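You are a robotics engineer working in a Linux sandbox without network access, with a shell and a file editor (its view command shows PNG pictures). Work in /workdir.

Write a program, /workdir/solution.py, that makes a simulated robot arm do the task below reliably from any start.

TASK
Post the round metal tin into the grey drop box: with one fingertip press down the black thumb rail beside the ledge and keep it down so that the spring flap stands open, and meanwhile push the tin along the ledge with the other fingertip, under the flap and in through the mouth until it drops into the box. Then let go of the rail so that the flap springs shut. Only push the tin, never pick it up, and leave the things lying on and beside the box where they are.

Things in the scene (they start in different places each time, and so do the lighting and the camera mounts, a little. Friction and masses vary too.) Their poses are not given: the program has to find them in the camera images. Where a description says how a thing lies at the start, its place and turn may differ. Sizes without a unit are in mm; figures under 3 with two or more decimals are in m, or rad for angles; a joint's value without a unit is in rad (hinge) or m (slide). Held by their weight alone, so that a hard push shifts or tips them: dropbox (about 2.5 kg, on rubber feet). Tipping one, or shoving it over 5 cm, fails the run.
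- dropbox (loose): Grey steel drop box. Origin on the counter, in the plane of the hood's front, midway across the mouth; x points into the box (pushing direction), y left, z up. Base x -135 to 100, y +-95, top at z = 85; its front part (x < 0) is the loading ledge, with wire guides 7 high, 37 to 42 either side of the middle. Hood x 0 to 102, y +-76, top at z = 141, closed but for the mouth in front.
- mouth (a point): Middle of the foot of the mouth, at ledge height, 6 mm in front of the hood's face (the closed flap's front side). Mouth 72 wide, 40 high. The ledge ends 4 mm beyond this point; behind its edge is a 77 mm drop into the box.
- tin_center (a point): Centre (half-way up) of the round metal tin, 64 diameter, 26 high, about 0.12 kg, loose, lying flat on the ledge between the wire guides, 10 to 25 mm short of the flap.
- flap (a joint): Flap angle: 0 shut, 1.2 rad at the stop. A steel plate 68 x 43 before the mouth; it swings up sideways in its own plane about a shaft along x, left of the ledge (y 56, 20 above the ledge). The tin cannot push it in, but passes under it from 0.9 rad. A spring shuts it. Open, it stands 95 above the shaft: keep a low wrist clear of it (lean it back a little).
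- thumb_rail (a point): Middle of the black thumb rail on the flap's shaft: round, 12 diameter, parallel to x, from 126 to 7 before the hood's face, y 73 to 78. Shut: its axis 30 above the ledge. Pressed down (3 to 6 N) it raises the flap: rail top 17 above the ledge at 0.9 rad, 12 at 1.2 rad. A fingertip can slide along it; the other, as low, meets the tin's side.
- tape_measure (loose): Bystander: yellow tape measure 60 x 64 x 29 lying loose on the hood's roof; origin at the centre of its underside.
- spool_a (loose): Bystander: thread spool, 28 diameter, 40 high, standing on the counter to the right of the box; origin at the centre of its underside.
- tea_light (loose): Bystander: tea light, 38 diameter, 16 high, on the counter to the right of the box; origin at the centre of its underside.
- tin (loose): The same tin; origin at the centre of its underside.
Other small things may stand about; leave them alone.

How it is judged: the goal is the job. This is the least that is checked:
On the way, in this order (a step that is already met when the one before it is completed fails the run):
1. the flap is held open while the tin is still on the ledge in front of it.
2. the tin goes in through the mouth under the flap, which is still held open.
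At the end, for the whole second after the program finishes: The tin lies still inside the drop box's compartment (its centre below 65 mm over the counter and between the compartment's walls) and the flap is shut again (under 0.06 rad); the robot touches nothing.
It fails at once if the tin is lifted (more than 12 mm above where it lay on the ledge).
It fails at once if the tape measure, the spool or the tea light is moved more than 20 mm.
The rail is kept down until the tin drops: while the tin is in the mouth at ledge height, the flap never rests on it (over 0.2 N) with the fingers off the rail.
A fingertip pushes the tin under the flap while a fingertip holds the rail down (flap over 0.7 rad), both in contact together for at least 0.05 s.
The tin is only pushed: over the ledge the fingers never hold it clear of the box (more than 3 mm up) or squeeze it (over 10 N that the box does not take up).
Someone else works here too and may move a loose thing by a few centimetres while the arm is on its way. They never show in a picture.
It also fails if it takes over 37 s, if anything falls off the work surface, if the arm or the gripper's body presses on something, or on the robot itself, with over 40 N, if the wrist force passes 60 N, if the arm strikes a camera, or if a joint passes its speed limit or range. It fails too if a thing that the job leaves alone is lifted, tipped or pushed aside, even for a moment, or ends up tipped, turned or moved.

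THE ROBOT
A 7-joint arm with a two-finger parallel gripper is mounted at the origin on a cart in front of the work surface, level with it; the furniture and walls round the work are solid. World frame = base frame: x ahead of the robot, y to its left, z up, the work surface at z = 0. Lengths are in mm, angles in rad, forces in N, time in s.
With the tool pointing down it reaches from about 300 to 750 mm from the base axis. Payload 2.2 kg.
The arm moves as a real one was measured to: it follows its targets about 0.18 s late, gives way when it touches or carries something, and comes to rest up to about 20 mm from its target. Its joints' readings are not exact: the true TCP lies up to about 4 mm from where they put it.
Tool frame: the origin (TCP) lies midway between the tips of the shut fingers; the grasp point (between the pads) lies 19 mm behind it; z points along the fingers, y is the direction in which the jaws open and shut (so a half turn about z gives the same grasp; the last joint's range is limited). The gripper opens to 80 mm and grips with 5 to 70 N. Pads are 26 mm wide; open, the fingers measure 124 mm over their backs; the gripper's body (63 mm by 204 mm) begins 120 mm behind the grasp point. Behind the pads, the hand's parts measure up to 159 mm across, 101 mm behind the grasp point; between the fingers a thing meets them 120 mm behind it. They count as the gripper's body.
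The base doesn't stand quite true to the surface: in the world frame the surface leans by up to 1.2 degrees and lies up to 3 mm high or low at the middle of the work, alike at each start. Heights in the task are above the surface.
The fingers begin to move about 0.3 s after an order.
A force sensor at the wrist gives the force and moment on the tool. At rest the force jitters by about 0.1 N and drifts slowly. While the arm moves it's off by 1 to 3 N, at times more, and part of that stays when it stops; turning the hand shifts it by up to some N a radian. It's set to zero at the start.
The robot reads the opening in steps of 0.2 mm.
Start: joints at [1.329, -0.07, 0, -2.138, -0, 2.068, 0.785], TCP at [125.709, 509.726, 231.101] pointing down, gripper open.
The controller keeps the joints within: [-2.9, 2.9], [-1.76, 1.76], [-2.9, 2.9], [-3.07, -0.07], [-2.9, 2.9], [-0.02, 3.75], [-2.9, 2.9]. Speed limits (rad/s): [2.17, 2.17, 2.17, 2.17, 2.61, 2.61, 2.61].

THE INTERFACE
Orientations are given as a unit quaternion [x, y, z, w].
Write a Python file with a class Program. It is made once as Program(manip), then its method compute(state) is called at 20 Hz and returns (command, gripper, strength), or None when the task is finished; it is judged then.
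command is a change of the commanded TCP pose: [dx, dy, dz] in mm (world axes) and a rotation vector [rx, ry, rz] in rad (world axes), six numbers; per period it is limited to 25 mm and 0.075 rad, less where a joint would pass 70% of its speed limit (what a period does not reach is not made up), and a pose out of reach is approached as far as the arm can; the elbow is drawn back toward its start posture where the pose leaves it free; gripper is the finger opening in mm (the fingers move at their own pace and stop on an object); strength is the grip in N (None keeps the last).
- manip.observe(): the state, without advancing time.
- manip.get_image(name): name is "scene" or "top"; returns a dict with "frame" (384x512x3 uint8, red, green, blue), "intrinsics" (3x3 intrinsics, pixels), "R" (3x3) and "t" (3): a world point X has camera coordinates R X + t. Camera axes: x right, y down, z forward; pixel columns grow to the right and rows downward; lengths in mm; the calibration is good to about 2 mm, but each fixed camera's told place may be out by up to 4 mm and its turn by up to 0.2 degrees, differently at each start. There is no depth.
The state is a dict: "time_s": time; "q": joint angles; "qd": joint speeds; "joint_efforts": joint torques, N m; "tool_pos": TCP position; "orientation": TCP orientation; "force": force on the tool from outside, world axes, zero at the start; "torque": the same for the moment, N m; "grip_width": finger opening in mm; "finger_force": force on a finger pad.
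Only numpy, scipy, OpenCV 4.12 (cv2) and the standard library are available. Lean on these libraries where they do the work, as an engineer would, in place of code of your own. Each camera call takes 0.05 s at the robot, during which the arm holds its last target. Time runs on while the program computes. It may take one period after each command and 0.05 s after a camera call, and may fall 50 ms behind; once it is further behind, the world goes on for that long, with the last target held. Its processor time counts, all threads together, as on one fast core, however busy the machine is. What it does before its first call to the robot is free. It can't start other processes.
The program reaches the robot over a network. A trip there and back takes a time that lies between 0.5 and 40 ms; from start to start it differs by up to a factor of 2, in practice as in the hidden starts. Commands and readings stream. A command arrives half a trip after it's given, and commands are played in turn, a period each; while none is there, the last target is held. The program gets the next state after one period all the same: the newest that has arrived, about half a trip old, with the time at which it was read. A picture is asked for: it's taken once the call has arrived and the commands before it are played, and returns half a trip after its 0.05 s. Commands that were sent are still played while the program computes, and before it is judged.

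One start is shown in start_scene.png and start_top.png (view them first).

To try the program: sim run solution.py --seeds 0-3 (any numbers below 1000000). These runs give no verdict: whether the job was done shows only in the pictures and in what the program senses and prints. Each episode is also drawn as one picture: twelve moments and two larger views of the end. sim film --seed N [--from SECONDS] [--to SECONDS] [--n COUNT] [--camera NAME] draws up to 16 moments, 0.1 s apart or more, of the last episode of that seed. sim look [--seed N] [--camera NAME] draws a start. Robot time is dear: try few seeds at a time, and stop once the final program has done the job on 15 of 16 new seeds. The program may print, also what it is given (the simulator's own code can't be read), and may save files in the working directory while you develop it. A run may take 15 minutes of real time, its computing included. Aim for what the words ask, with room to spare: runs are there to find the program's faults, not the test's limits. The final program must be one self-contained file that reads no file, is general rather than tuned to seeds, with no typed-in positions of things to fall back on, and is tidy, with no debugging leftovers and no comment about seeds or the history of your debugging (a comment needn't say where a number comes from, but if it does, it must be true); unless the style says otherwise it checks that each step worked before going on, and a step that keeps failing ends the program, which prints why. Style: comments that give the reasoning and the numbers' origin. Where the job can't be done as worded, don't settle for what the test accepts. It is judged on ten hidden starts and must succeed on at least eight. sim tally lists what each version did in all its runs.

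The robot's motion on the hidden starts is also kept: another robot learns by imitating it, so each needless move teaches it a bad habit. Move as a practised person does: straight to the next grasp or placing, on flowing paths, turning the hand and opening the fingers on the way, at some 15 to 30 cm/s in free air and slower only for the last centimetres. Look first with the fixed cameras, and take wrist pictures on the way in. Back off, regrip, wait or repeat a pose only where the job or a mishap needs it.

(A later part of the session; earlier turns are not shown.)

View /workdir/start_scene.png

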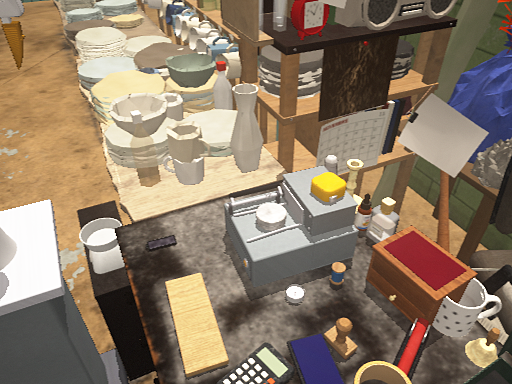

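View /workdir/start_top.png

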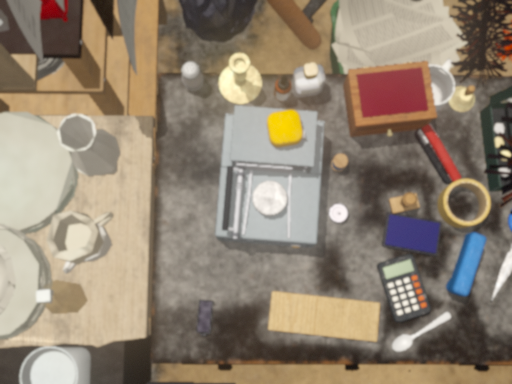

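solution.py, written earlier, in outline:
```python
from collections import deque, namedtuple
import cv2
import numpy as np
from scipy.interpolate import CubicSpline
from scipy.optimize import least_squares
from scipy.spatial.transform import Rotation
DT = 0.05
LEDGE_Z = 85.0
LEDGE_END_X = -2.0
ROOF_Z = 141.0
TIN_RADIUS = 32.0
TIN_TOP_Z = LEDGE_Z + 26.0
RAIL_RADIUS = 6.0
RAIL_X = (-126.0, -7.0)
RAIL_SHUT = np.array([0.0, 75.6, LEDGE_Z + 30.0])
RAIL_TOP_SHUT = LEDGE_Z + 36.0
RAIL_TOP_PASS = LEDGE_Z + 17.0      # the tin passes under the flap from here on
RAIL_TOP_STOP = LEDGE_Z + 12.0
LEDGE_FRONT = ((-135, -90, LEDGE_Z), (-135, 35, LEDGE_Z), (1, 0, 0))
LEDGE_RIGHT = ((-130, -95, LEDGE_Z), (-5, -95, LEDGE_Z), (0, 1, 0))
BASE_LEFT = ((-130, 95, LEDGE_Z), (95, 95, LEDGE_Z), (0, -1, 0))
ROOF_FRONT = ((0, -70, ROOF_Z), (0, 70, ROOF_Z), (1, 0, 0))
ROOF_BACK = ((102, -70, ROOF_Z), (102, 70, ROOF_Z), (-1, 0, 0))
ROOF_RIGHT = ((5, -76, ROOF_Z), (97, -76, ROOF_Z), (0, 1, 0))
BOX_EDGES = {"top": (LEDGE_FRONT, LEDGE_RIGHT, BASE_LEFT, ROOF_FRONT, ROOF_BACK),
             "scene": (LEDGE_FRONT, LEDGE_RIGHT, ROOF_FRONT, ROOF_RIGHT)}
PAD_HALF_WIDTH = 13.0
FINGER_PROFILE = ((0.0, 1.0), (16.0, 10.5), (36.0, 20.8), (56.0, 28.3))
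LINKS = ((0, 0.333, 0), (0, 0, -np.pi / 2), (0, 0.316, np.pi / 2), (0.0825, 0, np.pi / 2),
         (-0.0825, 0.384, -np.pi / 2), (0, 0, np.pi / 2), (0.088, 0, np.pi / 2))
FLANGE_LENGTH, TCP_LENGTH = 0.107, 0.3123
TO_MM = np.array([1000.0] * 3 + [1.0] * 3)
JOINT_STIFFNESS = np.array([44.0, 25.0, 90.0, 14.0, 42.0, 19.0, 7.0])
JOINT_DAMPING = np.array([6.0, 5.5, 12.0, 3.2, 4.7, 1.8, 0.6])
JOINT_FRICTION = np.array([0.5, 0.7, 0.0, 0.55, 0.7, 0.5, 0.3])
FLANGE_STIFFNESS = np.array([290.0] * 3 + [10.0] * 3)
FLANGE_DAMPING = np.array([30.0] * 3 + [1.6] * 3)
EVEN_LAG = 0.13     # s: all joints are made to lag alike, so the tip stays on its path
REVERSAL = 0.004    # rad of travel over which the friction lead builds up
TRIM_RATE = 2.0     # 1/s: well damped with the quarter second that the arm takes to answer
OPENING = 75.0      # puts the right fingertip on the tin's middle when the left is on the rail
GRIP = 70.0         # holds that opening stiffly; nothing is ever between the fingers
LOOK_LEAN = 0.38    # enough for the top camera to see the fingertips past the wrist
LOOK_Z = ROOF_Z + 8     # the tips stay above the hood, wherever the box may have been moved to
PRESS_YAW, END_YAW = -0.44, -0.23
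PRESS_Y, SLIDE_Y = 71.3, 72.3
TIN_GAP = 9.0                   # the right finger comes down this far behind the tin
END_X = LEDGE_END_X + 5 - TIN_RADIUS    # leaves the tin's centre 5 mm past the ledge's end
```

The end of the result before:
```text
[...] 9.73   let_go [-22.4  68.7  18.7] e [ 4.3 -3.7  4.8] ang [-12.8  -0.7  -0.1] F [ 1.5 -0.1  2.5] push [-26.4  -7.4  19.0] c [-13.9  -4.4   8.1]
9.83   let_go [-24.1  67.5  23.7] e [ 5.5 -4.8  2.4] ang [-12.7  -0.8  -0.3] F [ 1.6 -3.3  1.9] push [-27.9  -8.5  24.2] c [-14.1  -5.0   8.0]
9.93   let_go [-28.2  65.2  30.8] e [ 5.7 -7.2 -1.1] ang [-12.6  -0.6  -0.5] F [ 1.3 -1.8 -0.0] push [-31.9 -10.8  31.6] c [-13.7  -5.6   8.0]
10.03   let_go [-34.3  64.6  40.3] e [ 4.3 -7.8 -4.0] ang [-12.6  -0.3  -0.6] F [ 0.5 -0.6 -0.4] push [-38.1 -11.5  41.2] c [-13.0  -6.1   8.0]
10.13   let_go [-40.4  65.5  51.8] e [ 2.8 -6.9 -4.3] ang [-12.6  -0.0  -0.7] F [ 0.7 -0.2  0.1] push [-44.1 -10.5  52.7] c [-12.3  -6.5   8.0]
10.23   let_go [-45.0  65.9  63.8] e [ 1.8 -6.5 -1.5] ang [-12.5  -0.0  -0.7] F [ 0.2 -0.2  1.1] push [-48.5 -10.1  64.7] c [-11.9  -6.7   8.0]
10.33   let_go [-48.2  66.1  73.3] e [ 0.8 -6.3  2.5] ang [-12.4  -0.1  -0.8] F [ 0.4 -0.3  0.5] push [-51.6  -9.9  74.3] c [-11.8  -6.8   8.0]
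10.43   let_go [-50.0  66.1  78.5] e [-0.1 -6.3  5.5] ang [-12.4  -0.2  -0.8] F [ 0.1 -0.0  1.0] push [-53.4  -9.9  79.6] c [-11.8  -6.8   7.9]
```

```bash
cd /workdir; cat > dev/post.py <<'E'
import sys,pickle,glob; sys.path.insert(0,'/workdir')
from solution import *
np.set_printoptions(precision=2,suppress=True,linewidth=220)
def mk(im):
    v=View.__new__(View);v.name,rgb,v.matrix,v.eye,v.axis,p,q,v.opening,v.t=im;v.rgb=rgb.astype(np.float32);v.grey=cv2.cvtColor(v.rgb,cv2.COLOR_RGB2GRAY);v.hand=Pose(p,Rotation.from_quat(q));v.shift=np.zeros(2);return v
def crop(v,box,s=7,h=60,c=(-60,30,115)):
    u0=v.project(place(box,c)).round()-h
    M=np.array([[s,0,(-u0[0]+.5)*s-.5],[0,s,(-u0[1]+.5)*s-.5]],float)
    im=cv2.warpAffine(v.rgb[...,::-1].astype(np.uint8),M,(2*h*s,2*h*s),flags=cv2.INTER_CUBIC)
    for p in outline(v,box,BOX_EDGES[v.name]+rail_edges(v,box))[1][::2]: cv2.circle(im,tuple((M@np.r_[p,1]).round().astype(int)),1,(0,0,255),-1)
    for p in [v.project(place(v.hand,[x,y*(v.opening/2),0])) for x in(-13,13) for y in(-1,1)]: cv2.circle(im,tuple((M@np.r_[p,1]).round().astype(int)),2,(255,0,0),-1)
    return im
if __name__=='__main__':
    d=pickle.load(open(sys.argv[1] if len(sys.argv)>1 else sorted(glob.glob('data/run_*'))[-1],'rb'));box=Pose(d['boxes'][-1][0],Rotation.from_quat(d['boxes'][-1][1]));o=[]
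    for im,sh in list(zip(d['ims'],d['shifts']))[2:]:
        v=mk(im);print(v.name,v.t,'finger',fingertip_shift(v),'used',sh);v.shift=sh
        for e in BOX_EDGES[v.name]+rail_edges(v,box):
            _,p,n=outline(v,box,[e]);k=np.arange(-4,4,.1);r=step_response(cv2.GaussianBlur(v.grey,(0,0),.6),p[:,None]+k[:,None]*n[:,None],n);g=r.max(1)>10
            print('   ',np.round(e[0]),n[0],g.sum(),np.median(k[r.argmax(1)][g]).round(2) if g.any() else '')
        o.append(crop(v,box,5))
    cv2.imwrite('z.png',np.hstack(o))
E
python3 dev/post.py
```

View /workdir/z.png

View /workdir/pics/film_15_1.png

```text
top 4.1 finger (array([-3.  ,  3.12]), np.float32(0.53778046)) used [-2.91  3.02]
    [-135.  -90.   85.] [ 0.06 -1.  ] 17 0.6
    [-130.  -95.   85.] [-1.   -0.06] 25 0.4
    [-130.   95.   85.] [1.   0.07] 32 0.7
    [  0. -70. 141.] [ 0.06 -1.  ] 28 -0.05
    [102. -70. 141.] [-0.06  1.  ] 28 0.0
    [-120.   82.  116.] [-1.   -0.07] 18 -0.45
    [-120.   70.  114.] [1.   0.07] 19 -0.2
scene 4.1833 finger (array([0.  , 0.25]), np.float32(0.68591803)) used [-0.18  0.19]
    [-135.  -90.   85.] [ 0.89 -0.45] 24 0.2
    [-130.  -95.   85.] [-0.3  -0.95] 25 -0.1
    [  0. -70. 141.] [ 0.8 -0.6] 28 -0.5
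    [  5. -76. 141.] [-0.28 -0.96] 18 0.1
    [-120.   79.  120.] [-0.25 -0.97] 19 0.1
    [-120.   72.  110.] [0.25 0.97] 16 -0.35
scene 10.575 finger (array([ 0.12, -0.5 ]), np.float32(0.4766267)) used [-0.18  0.19]
    [-135.  -90.   85.] [ 0.89 -0.45] 25 0.1
    [-130.  -95.   85.] [-0.3  -0.95] 25 -0.2
    [  0. -70. 141.] [ 0.8 -0.6] 28 -0.4
    [  5. -76. 141.] [-0.28 -0.96] 18 -0.05
    [-120.   79.  120.] [-0.25 -0.97] 16 0.1
    [-120.   72.  110.] [0.25 0.97] 20 -0.2
```

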